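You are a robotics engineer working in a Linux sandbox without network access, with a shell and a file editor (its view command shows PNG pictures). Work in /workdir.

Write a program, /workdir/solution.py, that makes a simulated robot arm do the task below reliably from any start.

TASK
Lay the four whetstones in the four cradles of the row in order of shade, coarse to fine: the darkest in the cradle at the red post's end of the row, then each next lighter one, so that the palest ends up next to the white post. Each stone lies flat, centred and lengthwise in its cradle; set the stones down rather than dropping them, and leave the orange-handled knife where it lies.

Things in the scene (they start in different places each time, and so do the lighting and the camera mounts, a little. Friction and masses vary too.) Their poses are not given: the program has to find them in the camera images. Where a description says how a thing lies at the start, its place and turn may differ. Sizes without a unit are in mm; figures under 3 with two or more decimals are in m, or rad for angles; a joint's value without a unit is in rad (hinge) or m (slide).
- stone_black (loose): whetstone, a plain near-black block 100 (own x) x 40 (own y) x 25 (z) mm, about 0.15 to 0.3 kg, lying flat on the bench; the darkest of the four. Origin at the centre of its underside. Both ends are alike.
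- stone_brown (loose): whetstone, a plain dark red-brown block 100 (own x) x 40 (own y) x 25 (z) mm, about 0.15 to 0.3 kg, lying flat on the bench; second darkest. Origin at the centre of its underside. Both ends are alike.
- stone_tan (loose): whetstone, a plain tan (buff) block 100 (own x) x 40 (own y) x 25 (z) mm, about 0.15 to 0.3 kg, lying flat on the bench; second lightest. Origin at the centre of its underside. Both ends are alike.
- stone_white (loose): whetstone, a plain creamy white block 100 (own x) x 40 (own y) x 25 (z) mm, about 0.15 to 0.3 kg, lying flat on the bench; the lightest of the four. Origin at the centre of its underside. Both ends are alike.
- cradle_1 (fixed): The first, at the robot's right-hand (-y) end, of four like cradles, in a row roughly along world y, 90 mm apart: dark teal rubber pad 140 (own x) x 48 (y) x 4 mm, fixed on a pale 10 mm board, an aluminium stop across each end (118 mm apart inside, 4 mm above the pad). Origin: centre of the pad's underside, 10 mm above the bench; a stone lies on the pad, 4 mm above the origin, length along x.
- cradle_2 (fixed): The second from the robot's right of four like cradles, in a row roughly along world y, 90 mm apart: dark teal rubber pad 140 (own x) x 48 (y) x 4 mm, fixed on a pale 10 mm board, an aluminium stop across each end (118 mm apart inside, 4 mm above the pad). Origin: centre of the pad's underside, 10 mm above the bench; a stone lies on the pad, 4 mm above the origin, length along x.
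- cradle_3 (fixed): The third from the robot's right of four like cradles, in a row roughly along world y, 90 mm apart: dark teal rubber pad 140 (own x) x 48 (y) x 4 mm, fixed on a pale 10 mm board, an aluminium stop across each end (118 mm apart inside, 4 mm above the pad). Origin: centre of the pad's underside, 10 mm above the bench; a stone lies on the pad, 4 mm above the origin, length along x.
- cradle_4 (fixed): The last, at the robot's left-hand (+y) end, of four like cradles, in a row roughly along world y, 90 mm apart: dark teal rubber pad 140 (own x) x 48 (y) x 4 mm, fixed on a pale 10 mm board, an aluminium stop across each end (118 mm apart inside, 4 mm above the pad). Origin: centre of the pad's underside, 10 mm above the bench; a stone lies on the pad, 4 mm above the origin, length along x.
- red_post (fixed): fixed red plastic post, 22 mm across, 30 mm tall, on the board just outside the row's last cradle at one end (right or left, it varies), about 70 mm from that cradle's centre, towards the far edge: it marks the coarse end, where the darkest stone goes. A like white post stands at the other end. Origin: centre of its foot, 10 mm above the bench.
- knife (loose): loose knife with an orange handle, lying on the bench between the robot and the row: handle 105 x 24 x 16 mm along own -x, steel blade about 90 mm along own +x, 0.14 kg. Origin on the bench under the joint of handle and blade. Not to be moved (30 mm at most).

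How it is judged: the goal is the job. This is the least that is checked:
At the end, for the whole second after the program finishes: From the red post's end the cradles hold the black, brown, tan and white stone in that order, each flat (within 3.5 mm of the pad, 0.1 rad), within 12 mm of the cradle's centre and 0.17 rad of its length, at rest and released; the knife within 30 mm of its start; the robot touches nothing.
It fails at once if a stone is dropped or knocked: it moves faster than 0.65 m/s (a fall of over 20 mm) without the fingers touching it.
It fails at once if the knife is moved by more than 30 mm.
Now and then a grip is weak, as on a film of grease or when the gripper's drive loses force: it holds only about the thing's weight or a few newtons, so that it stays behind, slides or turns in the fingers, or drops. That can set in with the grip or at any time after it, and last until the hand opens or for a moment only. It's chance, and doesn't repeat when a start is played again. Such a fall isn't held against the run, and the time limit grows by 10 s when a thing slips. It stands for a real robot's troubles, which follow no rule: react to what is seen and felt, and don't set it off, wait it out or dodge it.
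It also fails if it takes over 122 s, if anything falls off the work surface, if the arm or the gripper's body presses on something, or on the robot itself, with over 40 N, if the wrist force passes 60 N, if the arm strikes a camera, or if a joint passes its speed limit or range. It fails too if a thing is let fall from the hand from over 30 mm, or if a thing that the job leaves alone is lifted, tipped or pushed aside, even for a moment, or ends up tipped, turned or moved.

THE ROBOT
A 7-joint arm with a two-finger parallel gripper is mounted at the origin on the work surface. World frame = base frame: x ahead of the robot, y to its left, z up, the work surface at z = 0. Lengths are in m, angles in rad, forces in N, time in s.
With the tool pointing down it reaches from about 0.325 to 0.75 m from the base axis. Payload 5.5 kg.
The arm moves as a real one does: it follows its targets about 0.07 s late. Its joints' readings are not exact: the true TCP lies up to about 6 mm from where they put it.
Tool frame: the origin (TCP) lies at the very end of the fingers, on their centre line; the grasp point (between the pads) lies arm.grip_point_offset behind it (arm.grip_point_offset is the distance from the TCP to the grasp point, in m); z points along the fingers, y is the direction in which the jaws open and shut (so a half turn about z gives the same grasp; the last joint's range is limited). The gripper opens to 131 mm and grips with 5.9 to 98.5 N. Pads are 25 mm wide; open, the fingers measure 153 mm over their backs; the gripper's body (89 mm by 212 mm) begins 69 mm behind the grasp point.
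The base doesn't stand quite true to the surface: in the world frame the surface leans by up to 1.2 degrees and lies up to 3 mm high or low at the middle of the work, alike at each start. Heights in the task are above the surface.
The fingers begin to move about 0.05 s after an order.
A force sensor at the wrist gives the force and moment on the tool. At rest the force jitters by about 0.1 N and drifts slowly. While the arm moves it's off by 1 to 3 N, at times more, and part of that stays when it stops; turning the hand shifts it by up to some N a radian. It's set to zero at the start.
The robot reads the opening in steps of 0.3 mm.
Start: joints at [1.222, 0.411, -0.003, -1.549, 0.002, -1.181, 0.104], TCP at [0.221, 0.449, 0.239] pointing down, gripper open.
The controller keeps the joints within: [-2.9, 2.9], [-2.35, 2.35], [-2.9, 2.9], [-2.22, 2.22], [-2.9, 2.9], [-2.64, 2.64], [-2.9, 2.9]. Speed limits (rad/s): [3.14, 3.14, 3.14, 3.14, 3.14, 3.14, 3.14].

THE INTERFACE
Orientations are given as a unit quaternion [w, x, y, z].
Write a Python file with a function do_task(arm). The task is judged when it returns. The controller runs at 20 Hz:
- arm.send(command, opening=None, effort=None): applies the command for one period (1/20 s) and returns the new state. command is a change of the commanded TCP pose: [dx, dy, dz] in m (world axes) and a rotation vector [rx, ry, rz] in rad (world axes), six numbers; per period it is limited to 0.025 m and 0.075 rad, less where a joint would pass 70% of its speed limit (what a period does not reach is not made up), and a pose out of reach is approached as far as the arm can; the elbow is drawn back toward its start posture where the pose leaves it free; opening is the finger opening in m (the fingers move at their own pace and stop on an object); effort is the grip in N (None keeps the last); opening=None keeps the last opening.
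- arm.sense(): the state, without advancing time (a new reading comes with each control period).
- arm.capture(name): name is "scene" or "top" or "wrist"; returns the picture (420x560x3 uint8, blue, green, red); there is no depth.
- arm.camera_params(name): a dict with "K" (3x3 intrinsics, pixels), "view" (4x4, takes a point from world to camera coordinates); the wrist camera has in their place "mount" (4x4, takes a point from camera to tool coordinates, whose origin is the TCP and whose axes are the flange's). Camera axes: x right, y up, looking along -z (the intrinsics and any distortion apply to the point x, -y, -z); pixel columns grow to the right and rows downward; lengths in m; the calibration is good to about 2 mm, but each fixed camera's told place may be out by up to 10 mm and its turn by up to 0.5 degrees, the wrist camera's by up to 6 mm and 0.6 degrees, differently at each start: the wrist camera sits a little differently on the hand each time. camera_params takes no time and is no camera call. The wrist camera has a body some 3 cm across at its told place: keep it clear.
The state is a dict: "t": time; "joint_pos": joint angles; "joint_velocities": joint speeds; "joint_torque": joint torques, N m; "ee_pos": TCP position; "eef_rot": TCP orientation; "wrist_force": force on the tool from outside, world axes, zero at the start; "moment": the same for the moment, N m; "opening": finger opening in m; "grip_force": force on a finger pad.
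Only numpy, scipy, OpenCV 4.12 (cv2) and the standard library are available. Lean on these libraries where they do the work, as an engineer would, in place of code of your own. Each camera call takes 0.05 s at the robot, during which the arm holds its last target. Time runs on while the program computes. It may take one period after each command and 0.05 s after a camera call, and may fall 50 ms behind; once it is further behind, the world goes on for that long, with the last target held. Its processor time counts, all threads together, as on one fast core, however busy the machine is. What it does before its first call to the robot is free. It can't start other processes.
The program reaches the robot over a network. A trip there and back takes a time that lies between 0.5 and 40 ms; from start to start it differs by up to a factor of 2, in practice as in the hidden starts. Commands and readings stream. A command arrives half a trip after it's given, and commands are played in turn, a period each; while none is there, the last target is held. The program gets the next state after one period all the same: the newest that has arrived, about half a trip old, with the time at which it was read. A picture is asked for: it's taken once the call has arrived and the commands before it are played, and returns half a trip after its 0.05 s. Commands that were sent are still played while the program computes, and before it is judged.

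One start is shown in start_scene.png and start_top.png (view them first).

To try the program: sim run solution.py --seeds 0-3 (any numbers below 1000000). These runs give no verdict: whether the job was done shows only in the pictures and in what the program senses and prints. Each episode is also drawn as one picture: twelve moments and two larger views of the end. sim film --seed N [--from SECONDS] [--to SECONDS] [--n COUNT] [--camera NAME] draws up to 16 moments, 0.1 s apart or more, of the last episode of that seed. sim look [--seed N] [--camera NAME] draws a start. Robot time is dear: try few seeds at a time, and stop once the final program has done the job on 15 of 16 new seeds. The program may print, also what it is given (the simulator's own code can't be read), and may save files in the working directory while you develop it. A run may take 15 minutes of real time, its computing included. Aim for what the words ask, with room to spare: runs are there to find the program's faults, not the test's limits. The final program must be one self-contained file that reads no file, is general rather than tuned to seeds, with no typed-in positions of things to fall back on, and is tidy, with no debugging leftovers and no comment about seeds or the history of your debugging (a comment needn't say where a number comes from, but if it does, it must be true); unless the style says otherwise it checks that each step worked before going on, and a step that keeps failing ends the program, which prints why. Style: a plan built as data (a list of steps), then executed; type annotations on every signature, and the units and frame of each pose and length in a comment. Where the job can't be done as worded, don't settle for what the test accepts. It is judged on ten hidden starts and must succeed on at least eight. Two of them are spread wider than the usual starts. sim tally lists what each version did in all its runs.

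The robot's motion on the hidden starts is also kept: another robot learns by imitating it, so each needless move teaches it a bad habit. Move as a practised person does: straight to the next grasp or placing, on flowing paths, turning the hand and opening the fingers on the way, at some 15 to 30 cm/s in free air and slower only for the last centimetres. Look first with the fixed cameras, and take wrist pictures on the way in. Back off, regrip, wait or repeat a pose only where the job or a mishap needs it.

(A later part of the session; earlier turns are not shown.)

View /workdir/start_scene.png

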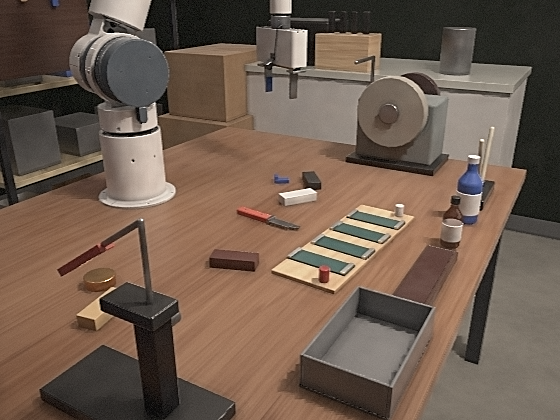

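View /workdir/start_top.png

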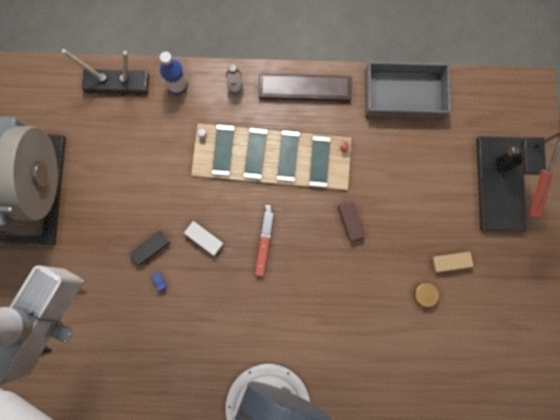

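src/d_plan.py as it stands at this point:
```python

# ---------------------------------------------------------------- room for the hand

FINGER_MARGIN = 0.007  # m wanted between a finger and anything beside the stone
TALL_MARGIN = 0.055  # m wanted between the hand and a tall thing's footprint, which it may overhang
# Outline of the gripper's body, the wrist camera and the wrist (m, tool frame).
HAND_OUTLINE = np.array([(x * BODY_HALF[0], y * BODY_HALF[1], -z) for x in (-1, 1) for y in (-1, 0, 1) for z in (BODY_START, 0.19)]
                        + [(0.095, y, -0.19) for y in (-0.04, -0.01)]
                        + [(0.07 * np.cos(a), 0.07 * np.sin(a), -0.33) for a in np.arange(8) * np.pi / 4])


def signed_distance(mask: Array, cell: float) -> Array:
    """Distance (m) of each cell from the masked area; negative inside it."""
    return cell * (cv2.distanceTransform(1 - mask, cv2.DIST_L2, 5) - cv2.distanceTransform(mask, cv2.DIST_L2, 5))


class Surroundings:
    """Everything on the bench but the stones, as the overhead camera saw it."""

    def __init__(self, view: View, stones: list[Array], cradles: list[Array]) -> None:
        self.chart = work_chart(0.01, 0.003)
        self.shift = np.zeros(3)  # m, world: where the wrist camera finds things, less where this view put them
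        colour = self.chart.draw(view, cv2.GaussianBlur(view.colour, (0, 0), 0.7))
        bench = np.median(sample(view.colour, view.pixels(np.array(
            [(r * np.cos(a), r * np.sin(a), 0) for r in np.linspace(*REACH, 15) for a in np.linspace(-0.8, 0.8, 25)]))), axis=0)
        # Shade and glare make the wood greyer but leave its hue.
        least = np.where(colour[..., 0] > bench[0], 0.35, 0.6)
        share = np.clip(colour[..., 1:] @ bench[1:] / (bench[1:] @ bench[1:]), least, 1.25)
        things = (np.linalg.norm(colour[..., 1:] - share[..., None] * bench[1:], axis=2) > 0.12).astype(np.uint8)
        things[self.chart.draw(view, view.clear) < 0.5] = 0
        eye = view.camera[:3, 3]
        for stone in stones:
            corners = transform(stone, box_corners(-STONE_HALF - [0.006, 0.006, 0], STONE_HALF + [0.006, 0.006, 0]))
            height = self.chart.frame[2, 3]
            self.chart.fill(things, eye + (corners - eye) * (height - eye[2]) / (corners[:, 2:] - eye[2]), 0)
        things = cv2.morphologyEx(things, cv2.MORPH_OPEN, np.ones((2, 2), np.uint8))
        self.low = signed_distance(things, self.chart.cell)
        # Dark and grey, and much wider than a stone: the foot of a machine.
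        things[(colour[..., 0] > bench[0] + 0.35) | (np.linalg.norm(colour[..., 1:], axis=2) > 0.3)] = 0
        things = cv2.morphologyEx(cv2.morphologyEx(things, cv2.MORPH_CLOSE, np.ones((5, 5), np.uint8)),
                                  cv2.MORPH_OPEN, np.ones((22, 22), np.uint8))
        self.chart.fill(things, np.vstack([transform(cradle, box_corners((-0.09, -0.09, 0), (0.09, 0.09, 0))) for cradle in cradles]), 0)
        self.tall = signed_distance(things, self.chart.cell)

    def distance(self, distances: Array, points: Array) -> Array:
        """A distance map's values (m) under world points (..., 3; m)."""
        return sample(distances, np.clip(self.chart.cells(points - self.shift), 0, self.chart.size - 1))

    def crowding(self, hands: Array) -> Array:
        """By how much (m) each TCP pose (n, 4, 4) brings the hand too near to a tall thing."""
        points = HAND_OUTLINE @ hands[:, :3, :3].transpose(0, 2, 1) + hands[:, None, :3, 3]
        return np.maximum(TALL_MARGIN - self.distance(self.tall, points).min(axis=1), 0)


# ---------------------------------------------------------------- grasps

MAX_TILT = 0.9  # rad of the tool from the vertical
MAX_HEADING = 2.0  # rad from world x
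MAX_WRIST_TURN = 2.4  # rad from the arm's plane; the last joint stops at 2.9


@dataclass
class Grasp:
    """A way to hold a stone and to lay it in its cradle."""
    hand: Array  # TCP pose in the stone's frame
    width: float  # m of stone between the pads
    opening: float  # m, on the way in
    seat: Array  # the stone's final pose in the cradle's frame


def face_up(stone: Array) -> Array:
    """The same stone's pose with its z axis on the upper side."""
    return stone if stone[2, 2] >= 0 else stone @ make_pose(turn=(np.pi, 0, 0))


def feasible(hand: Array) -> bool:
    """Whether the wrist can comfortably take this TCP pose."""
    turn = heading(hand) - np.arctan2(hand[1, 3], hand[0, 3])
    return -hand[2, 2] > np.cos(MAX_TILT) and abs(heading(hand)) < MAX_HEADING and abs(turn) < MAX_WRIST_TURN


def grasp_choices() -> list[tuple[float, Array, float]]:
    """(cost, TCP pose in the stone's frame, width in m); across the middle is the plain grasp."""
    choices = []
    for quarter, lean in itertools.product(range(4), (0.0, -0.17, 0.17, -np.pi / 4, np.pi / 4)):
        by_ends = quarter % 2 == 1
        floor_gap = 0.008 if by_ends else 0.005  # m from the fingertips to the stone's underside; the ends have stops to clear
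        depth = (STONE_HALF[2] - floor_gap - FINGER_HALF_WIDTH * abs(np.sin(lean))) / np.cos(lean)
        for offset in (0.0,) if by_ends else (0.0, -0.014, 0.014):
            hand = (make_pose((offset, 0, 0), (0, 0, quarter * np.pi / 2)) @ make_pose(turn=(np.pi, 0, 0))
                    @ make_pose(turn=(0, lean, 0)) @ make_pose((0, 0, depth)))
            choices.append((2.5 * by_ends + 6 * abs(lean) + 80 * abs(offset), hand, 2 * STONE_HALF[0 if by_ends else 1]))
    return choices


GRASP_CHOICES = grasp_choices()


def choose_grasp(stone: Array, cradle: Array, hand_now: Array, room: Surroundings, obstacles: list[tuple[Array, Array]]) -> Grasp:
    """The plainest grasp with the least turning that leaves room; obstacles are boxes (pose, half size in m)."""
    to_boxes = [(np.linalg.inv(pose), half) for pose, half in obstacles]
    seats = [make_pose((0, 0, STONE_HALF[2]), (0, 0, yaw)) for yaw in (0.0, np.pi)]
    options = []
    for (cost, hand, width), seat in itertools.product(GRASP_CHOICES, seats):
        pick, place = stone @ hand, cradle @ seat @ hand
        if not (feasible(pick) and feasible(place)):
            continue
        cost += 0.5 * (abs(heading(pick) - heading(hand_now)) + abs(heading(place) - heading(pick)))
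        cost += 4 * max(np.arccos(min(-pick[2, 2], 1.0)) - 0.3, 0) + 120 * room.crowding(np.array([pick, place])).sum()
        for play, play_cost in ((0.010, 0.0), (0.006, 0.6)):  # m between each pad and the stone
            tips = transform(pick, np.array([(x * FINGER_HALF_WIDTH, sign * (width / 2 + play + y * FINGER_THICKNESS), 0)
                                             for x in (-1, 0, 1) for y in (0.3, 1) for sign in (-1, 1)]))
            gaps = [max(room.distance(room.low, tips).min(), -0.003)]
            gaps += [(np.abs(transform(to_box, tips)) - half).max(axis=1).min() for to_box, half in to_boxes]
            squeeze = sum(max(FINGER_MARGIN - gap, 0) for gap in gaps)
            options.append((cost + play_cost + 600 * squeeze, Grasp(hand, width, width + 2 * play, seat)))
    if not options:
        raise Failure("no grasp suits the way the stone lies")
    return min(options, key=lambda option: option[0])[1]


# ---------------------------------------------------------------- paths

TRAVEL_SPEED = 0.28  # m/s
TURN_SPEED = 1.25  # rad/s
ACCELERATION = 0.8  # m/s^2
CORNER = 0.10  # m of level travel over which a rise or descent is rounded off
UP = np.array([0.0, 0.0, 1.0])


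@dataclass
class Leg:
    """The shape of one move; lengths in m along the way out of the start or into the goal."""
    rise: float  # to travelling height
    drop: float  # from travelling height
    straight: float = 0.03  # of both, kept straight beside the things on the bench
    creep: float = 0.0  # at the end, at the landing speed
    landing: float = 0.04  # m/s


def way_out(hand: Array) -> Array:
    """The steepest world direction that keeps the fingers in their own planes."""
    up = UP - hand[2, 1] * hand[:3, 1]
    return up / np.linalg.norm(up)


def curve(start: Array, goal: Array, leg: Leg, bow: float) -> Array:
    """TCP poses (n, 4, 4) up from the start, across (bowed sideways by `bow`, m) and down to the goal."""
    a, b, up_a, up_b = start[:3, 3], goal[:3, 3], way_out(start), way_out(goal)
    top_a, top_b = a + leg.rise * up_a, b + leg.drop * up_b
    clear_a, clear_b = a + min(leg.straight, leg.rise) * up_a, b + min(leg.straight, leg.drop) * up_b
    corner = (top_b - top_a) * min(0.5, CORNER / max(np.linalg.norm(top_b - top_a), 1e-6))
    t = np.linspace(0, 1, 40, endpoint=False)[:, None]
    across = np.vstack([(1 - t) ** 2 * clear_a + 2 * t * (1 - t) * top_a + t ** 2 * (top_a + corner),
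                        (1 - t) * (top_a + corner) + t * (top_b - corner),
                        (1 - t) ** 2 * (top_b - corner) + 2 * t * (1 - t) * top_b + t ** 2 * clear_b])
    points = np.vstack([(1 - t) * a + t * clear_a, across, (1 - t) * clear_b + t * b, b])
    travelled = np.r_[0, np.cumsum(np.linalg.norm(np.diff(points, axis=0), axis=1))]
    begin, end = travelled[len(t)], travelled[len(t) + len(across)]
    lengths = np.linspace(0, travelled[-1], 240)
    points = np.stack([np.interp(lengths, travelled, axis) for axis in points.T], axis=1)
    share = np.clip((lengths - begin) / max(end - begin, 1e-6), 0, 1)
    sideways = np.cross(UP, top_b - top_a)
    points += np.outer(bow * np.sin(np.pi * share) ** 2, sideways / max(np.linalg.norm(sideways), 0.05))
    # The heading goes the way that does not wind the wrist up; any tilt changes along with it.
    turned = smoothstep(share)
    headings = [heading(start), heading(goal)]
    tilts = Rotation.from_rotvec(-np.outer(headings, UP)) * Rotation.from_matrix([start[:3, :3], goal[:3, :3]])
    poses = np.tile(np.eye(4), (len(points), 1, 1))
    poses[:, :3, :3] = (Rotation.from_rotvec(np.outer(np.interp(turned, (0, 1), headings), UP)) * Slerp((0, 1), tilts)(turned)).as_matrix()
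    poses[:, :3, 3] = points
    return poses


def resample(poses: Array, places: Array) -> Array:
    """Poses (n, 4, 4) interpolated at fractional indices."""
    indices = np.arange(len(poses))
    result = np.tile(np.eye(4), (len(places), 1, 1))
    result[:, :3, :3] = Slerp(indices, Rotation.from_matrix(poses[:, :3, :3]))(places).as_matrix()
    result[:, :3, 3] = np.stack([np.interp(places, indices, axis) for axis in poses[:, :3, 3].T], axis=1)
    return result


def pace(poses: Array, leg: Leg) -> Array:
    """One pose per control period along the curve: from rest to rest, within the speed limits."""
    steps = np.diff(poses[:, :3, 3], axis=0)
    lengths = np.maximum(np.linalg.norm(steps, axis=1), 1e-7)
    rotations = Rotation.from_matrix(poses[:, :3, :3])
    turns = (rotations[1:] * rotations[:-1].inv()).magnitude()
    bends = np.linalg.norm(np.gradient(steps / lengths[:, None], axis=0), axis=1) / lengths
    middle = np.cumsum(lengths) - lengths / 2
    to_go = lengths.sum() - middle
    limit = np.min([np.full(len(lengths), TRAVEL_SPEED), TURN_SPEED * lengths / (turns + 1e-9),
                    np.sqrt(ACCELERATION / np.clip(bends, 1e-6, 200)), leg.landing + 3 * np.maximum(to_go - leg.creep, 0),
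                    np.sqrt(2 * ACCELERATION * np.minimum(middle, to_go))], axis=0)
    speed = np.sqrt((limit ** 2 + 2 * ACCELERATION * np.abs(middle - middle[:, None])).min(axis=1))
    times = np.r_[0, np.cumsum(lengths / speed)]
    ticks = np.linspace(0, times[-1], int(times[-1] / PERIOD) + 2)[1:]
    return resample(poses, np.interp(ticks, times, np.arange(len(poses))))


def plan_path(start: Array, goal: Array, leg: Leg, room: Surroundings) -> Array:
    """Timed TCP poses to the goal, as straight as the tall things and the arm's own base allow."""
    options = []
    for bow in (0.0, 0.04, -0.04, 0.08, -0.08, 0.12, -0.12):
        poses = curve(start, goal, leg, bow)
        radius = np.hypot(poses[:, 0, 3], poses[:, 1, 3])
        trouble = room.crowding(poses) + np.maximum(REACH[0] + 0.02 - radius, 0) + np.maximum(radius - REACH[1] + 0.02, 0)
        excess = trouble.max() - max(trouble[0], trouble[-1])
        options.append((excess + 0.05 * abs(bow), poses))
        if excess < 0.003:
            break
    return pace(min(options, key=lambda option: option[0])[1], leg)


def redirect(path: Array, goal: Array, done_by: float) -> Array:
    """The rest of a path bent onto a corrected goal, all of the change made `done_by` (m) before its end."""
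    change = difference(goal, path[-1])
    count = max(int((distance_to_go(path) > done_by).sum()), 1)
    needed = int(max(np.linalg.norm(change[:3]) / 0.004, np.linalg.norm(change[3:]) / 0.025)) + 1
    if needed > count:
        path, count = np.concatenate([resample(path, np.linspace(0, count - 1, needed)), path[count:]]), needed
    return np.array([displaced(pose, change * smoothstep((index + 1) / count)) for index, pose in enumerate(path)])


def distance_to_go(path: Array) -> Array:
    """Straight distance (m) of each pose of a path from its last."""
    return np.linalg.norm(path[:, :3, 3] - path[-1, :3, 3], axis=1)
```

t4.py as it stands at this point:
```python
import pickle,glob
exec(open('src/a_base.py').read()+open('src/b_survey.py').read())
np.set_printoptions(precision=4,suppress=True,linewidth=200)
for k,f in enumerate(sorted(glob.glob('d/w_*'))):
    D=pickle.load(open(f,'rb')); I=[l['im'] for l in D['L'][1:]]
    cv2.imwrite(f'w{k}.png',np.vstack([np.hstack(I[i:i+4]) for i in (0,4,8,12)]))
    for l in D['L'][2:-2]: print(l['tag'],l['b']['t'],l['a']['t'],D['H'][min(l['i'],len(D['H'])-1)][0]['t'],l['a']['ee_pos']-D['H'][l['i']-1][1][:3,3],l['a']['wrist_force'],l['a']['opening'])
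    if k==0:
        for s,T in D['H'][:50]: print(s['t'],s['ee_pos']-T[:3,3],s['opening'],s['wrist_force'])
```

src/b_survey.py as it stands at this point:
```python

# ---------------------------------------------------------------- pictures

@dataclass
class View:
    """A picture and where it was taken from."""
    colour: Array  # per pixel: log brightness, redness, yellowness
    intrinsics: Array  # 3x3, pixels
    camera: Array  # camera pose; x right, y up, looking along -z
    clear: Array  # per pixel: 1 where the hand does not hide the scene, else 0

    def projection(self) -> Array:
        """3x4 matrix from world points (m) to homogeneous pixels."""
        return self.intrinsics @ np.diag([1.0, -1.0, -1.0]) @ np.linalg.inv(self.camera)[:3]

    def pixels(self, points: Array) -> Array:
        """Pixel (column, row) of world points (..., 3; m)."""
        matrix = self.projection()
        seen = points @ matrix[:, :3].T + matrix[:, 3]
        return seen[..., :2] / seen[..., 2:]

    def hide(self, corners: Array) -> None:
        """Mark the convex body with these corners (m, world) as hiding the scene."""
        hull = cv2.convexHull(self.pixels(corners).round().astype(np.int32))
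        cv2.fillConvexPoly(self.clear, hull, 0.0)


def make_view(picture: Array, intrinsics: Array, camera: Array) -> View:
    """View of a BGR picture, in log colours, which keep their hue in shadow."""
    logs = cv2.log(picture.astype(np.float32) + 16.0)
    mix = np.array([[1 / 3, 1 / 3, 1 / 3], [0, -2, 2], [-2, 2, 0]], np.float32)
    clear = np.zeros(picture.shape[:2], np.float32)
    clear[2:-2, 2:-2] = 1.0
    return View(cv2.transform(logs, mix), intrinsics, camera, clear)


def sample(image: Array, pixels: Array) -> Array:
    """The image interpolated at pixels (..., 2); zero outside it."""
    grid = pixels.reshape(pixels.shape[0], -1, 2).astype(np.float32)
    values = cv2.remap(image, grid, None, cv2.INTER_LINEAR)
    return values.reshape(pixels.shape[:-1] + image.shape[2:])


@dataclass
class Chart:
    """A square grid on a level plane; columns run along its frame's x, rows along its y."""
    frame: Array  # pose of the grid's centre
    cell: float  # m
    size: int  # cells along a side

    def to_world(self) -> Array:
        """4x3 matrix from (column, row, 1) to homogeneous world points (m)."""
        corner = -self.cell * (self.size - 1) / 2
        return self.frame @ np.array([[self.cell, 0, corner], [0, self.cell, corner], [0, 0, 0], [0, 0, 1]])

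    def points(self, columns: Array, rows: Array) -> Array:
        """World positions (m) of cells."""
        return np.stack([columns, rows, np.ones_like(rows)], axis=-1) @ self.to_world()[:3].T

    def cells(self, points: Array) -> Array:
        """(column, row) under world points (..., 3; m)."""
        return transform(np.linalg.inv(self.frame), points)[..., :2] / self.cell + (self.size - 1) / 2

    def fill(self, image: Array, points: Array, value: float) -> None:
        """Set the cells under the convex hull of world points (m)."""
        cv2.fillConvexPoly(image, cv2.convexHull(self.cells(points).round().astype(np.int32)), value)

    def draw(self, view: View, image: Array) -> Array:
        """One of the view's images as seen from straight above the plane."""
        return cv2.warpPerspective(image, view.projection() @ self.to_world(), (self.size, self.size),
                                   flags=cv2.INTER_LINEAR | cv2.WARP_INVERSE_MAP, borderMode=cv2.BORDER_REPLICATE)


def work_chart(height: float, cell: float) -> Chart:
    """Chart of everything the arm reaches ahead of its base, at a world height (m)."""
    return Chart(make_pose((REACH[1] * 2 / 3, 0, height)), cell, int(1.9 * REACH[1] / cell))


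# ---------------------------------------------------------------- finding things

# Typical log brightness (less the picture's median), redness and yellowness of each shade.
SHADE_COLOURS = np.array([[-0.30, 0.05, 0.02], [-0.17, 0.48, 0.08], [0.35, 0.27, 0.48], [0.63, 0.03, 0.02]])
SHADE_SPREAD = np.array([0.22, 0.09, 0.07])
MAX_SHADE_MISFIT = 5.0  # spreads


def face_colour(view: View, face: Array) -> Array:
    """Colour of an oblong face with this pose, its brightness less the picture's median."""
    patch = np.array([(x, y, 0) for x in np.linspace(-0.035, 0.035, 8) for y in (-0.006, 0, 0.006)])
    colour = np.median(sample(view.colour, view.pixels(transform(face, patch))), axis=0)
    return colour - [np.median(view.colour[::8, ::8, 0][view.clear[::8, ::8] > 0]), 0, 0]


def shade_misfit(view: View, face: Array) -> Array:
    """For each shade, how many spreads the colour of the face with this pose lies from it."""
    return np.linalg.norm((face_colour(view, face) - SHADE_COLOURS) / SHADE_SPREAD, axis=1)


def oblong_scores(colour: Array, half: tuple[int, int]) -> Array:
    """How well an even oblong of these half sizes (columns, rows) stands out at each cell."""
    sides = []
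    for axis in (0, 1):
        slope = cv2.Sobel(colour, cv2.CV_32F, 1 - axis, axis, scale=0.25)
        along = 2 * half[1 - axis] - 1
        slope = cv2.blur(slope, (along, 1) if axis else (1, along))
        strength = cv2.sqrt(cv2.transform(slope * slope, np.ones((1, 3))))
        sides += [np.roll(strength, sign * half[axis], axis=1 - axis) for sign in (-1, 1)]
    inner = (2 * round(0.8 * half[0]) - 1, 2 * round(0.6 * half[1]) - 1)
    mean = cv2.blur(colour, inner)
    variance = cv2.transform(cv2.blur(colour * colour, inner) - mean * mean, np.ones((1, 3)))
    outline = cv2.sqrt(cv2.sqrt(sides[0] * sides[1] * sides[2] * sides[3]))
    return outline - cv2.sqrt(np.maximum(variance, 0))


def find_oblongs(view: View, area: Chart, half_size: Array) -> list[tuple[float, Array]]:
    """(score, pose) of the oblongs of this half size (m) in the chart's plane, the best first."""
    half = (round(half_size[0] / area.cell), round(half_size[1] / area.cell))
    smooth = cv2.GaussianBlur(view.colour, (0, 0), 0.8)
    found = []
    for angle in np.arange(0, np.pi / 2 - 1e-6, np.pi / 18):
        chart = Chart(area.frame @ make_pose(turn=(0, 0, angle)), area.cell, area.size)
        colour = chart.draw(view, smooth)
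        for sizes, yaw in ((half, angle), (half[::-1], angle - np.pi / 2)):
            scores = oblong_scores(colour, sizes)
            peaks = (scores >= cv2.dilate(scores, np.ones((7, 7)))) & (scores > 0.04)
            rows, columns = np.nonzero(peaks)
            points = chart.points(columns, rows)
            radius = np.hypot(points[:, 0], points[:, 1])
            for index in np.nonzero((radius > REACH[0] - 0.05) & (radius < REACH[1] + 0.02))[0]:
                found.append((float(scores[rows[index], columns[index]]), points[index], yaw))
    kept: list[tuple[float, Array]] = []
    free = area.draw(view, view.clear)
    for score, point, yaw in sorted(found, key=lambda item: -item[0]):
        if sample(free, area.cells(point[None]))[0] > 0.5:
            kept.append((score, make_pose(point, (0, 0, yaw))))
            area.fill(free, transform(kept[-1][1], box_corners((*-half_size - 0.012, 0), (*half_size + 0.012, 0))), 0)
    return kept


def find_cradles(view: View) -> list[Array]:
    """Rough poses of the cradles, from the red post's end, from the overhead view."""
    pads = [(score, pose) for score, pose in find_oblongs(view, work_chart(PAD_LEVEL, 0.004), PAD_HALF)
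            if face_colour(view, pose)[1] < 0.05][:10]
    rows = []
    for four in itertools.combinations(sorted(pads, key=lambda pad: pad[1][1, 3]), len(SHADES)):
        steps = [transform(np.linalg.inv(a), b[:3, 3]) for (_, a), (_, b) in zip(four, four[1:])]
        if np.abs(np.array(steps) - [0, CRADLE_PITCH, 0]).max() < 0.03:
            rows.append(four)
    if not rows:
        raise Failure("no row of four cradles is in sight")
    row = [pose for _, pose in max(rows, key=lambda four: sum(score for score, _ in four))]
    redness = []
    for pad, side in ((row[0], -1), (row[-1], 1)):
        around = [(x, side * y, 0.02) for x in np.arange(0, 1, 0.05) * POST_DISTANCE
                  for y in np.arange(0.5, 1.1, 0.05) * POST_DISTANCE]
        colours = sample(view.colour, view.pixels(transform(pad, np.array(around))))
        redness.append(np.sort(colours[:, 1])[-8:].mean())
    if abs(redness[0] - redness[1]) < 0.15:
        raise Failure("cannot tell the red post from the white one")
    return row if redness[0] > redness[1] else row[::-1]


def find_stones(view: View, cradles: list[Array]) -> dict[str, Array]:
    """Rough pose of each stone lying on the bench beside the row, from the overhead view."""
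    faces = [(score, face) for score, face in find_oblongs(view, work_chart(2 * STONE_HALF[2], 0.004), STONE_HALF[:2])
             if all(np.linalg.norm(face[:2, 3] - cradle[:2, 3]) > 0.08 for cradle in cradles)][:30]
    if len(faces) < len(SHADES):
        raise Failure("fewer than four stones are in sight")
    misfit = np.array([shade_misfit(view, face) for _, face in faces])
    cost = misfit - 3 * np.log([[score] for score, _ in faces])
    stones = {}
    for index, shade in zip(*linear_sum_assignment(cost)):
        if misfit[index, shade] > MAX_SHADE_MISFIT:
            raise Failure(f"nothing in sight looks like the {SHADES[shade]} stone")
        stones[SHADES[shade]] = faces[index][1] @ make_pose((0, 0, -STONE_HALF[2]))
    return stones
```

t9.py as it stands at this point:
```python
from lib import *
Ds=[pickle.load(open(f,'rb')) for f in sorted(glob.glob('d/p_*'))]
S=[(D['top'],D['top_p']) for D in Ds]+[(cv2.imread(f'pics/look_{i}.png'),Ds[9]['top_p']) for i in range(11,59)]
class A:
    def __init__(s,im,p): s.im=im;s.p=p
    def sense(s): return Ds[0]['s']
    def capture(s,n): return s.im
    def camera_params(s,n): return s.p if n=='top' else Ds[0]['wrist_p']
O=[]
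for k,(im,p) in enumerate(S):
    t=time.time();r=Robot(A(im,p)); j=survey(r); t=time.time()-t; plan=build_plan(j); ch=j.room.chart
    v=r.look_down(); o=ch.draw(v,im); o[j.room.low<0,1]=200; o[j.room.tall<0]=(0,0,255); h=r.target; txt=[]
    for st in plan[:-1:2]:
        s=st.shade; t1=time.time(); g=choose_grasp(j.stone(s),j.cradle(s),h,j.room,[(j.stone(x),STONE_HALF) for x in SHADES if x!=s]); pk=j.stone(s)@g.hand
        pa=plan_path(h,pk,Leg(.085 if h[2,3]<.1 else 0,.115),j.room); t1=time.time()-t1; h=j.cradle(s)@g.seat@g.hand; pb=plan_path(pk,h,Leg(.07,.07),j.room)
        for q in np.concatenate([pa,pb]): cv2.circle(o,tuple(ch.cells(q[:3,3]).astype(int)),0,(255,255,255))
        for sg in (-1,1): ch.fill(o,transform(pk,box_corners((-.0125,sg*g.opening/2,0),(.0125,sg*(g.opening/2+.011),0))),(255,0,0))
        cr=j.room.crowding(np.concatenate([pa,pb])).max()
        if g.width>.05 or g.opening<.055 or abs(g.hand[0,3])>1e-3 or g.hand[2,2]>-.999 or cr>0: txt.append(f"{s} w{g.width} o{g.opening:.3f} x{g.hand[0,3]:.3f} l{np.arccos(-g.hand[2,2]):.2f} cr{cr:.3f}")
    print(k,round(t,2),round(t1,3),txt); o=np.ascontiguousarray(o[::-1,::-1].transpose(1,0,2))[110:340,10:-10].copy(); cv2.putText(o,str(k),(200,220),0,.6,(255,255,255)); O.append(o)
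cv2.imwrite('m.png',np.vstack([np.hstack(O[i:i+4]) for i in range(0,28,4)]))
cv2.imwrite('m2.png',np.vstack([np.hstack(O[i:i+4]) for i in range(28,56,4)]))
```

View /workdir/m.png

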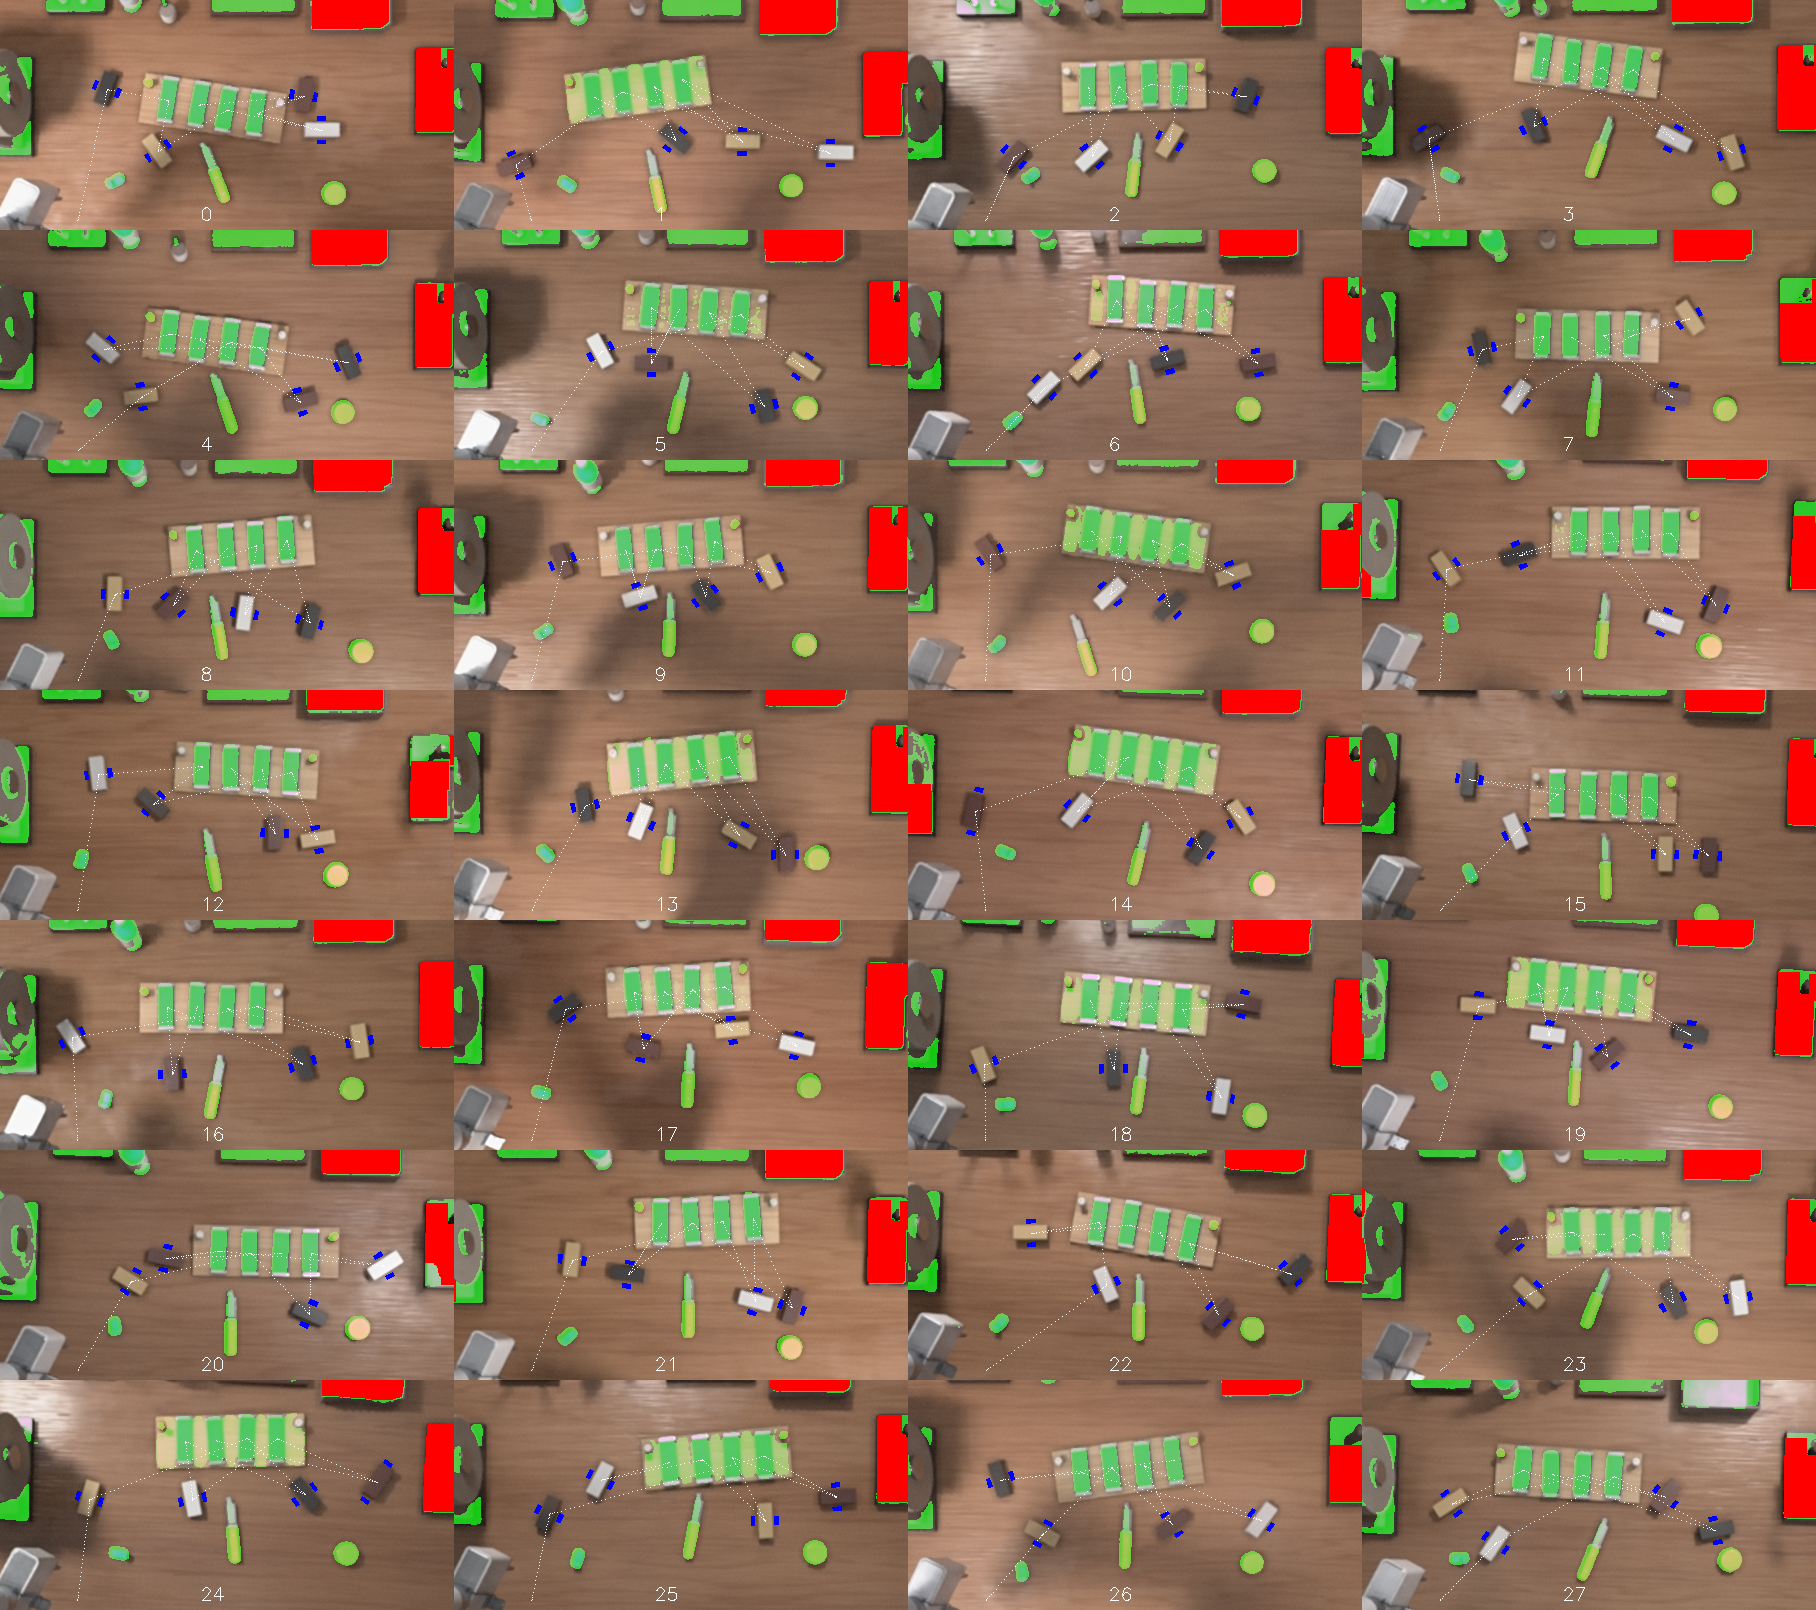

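```bash
cd /workdir; python3 - <<'E'
s=open('src/d_plan.py').read()
s=s.replace("TALL_MARGIN = 0.055","TALL_MARGIN = 0.042")
s=s.replace('''        least = np.where(colour[..., 0] > bench[0], 0.35, 0.6)
        share = np.clip(colour[..., 1:] @ bench[1:] / (bench[1:] @ bench[1:]), least, 1.25)
        things = (np.linalg.norm(colour[..., 1:] - share[..., None] * bench[1:], axis=2) > 0.12).astype(np.uint8)
''','''        share = np.clip(colour[..., 1:] @ bench[1:] / (bench[1:] @ bench[1:]), np.where(colour[..., 0] > bench[0], 0.35, 0.55), 1.25)
        off_hue = colour[..., 1:] - share[..., None] * bench[1:]
        pale_board = (colour[..., 0] > bench[0]) & (off_hue[..., 1] > 0.045)
        things = ((np.linalg.norm(off_hue, axis=2) > 0.12) | pale_board).astype(np.uint8)
''')
i=s.index("        # Dark and grey, and much");j=s.index("    def distance(self")
s=s[:i]+'''        # Anything grey and much longer than a stone, the row apart, is taken for the foot of something tall.
        things[np.linalg.norm(colour[..., 1:], axis=2) > 0.3] = 0
        self.chart.fill(things, np.vstack([transform(cradle, box_corners((-0.09, -0.09, 0), (0.09, 0.09, 0))) for cradle in cradles]), 0)
        tall = np.zeros_like(things)
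        for outline in cv2.findContours(things, cv2.RETR_EXTERNAL, cv2.CHAIN_APPROX_SIMPLE)[0]:
            dark = np.mean(colour[outline[:, 0, 1], outline[:, 0, 0], 0] < bench[0]) > 0.25
            if dark and max(cv2.minAreaRect(outline)[1]) * self.chart.cell > 0.16:
                cv2.fillConvexPoly(tall, cv2.convexHull(outline), 1)
        self.tall = signed_distance(tall, self.chart.cell)

'''+s[j:]
open('src/d_plan.py','w').write(s)
s=open('src/b_survey.py').read()
s=s.replace("int(1.9 * REACH[1] / cell)","int(2 * REACH[1] / cell)")
open('src/b_survey.py','w').write(s)
E
sed -i 's/\[110:340,10:-10\]/[125:350,15:-15]/' t9.py; python3 t9.py | grep -v '\[\]'
```

View /workdir/m.png

View /workdir/m2.png

```text
1 0.26 0.006 ['brown w0.04 o0.060 x-0.001 l0.17 cr0.000', 'white w0.04 o0.060 x0.000 l0.00 cr0.003']
11 0.28 0.008 ['tan w0.04 o0.060 x0.000 l0.00 cr0.002']
14 0.25 0.006 ['brown w0.1 o0.120 x0.000 l0.17 cr0.000']
16 0.25 0.008 ['white w0.1 o0.120 x-0.000 l0.00 cr0.008']
20 0.26 0.008 ['white w0.04 o0.060 x0.001 l0.17 cr0.000']
21 0.25 0.009 ['white w0.04 o0.060 x0.000 l0.00 cr0.007', 'brown w0.04 o0.060 x0.000 l0.00 cr0.007']
22 0.25 0.006 ['black w0.04 o0.060 x-0.013 l0.17 cr0.003']
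24 0.28 0.007 ['brown w0.04 o0.060 x0.000 l0.00 cr0.012']
28 0.27 0.009 ['brown w0.04 o0.060 x0.001 l0.17 cr0.023']
31 0.26 0.006 ['tan w0.1 o0.120 x-0.000 l0.00 cr0.008']
32 0.25 0.006 ['black w0.04 o0.060 x0.000 l0.00 cr0.050']
33 0.27 0.006 ['brown w0.04 o0.060 x0.001 l0.17 cr0.000']
36 0.28 0.008 ['white w0.04 o0.060 x0.000 l0.00 cr0.018']
37 0.27 0.008 ['tan w0.04 o0.052 x0.000 l0.00 cr0.000']
42 0.26 0.007 ['white w0.1 o0.120 x-0.000 l0.17 cr0.000']
44 0.25 0.007 ['tan w0.1 o0.120 x0.000 l0.17 cr0.000']
46 0.26 0.009 ['brown w0.04 o0.060 x0.001 l0.17 cr0.001']
55 0.27 0.006 ['brown w0.04 o0.060 x0.000 l0.00 cr0.008']
```

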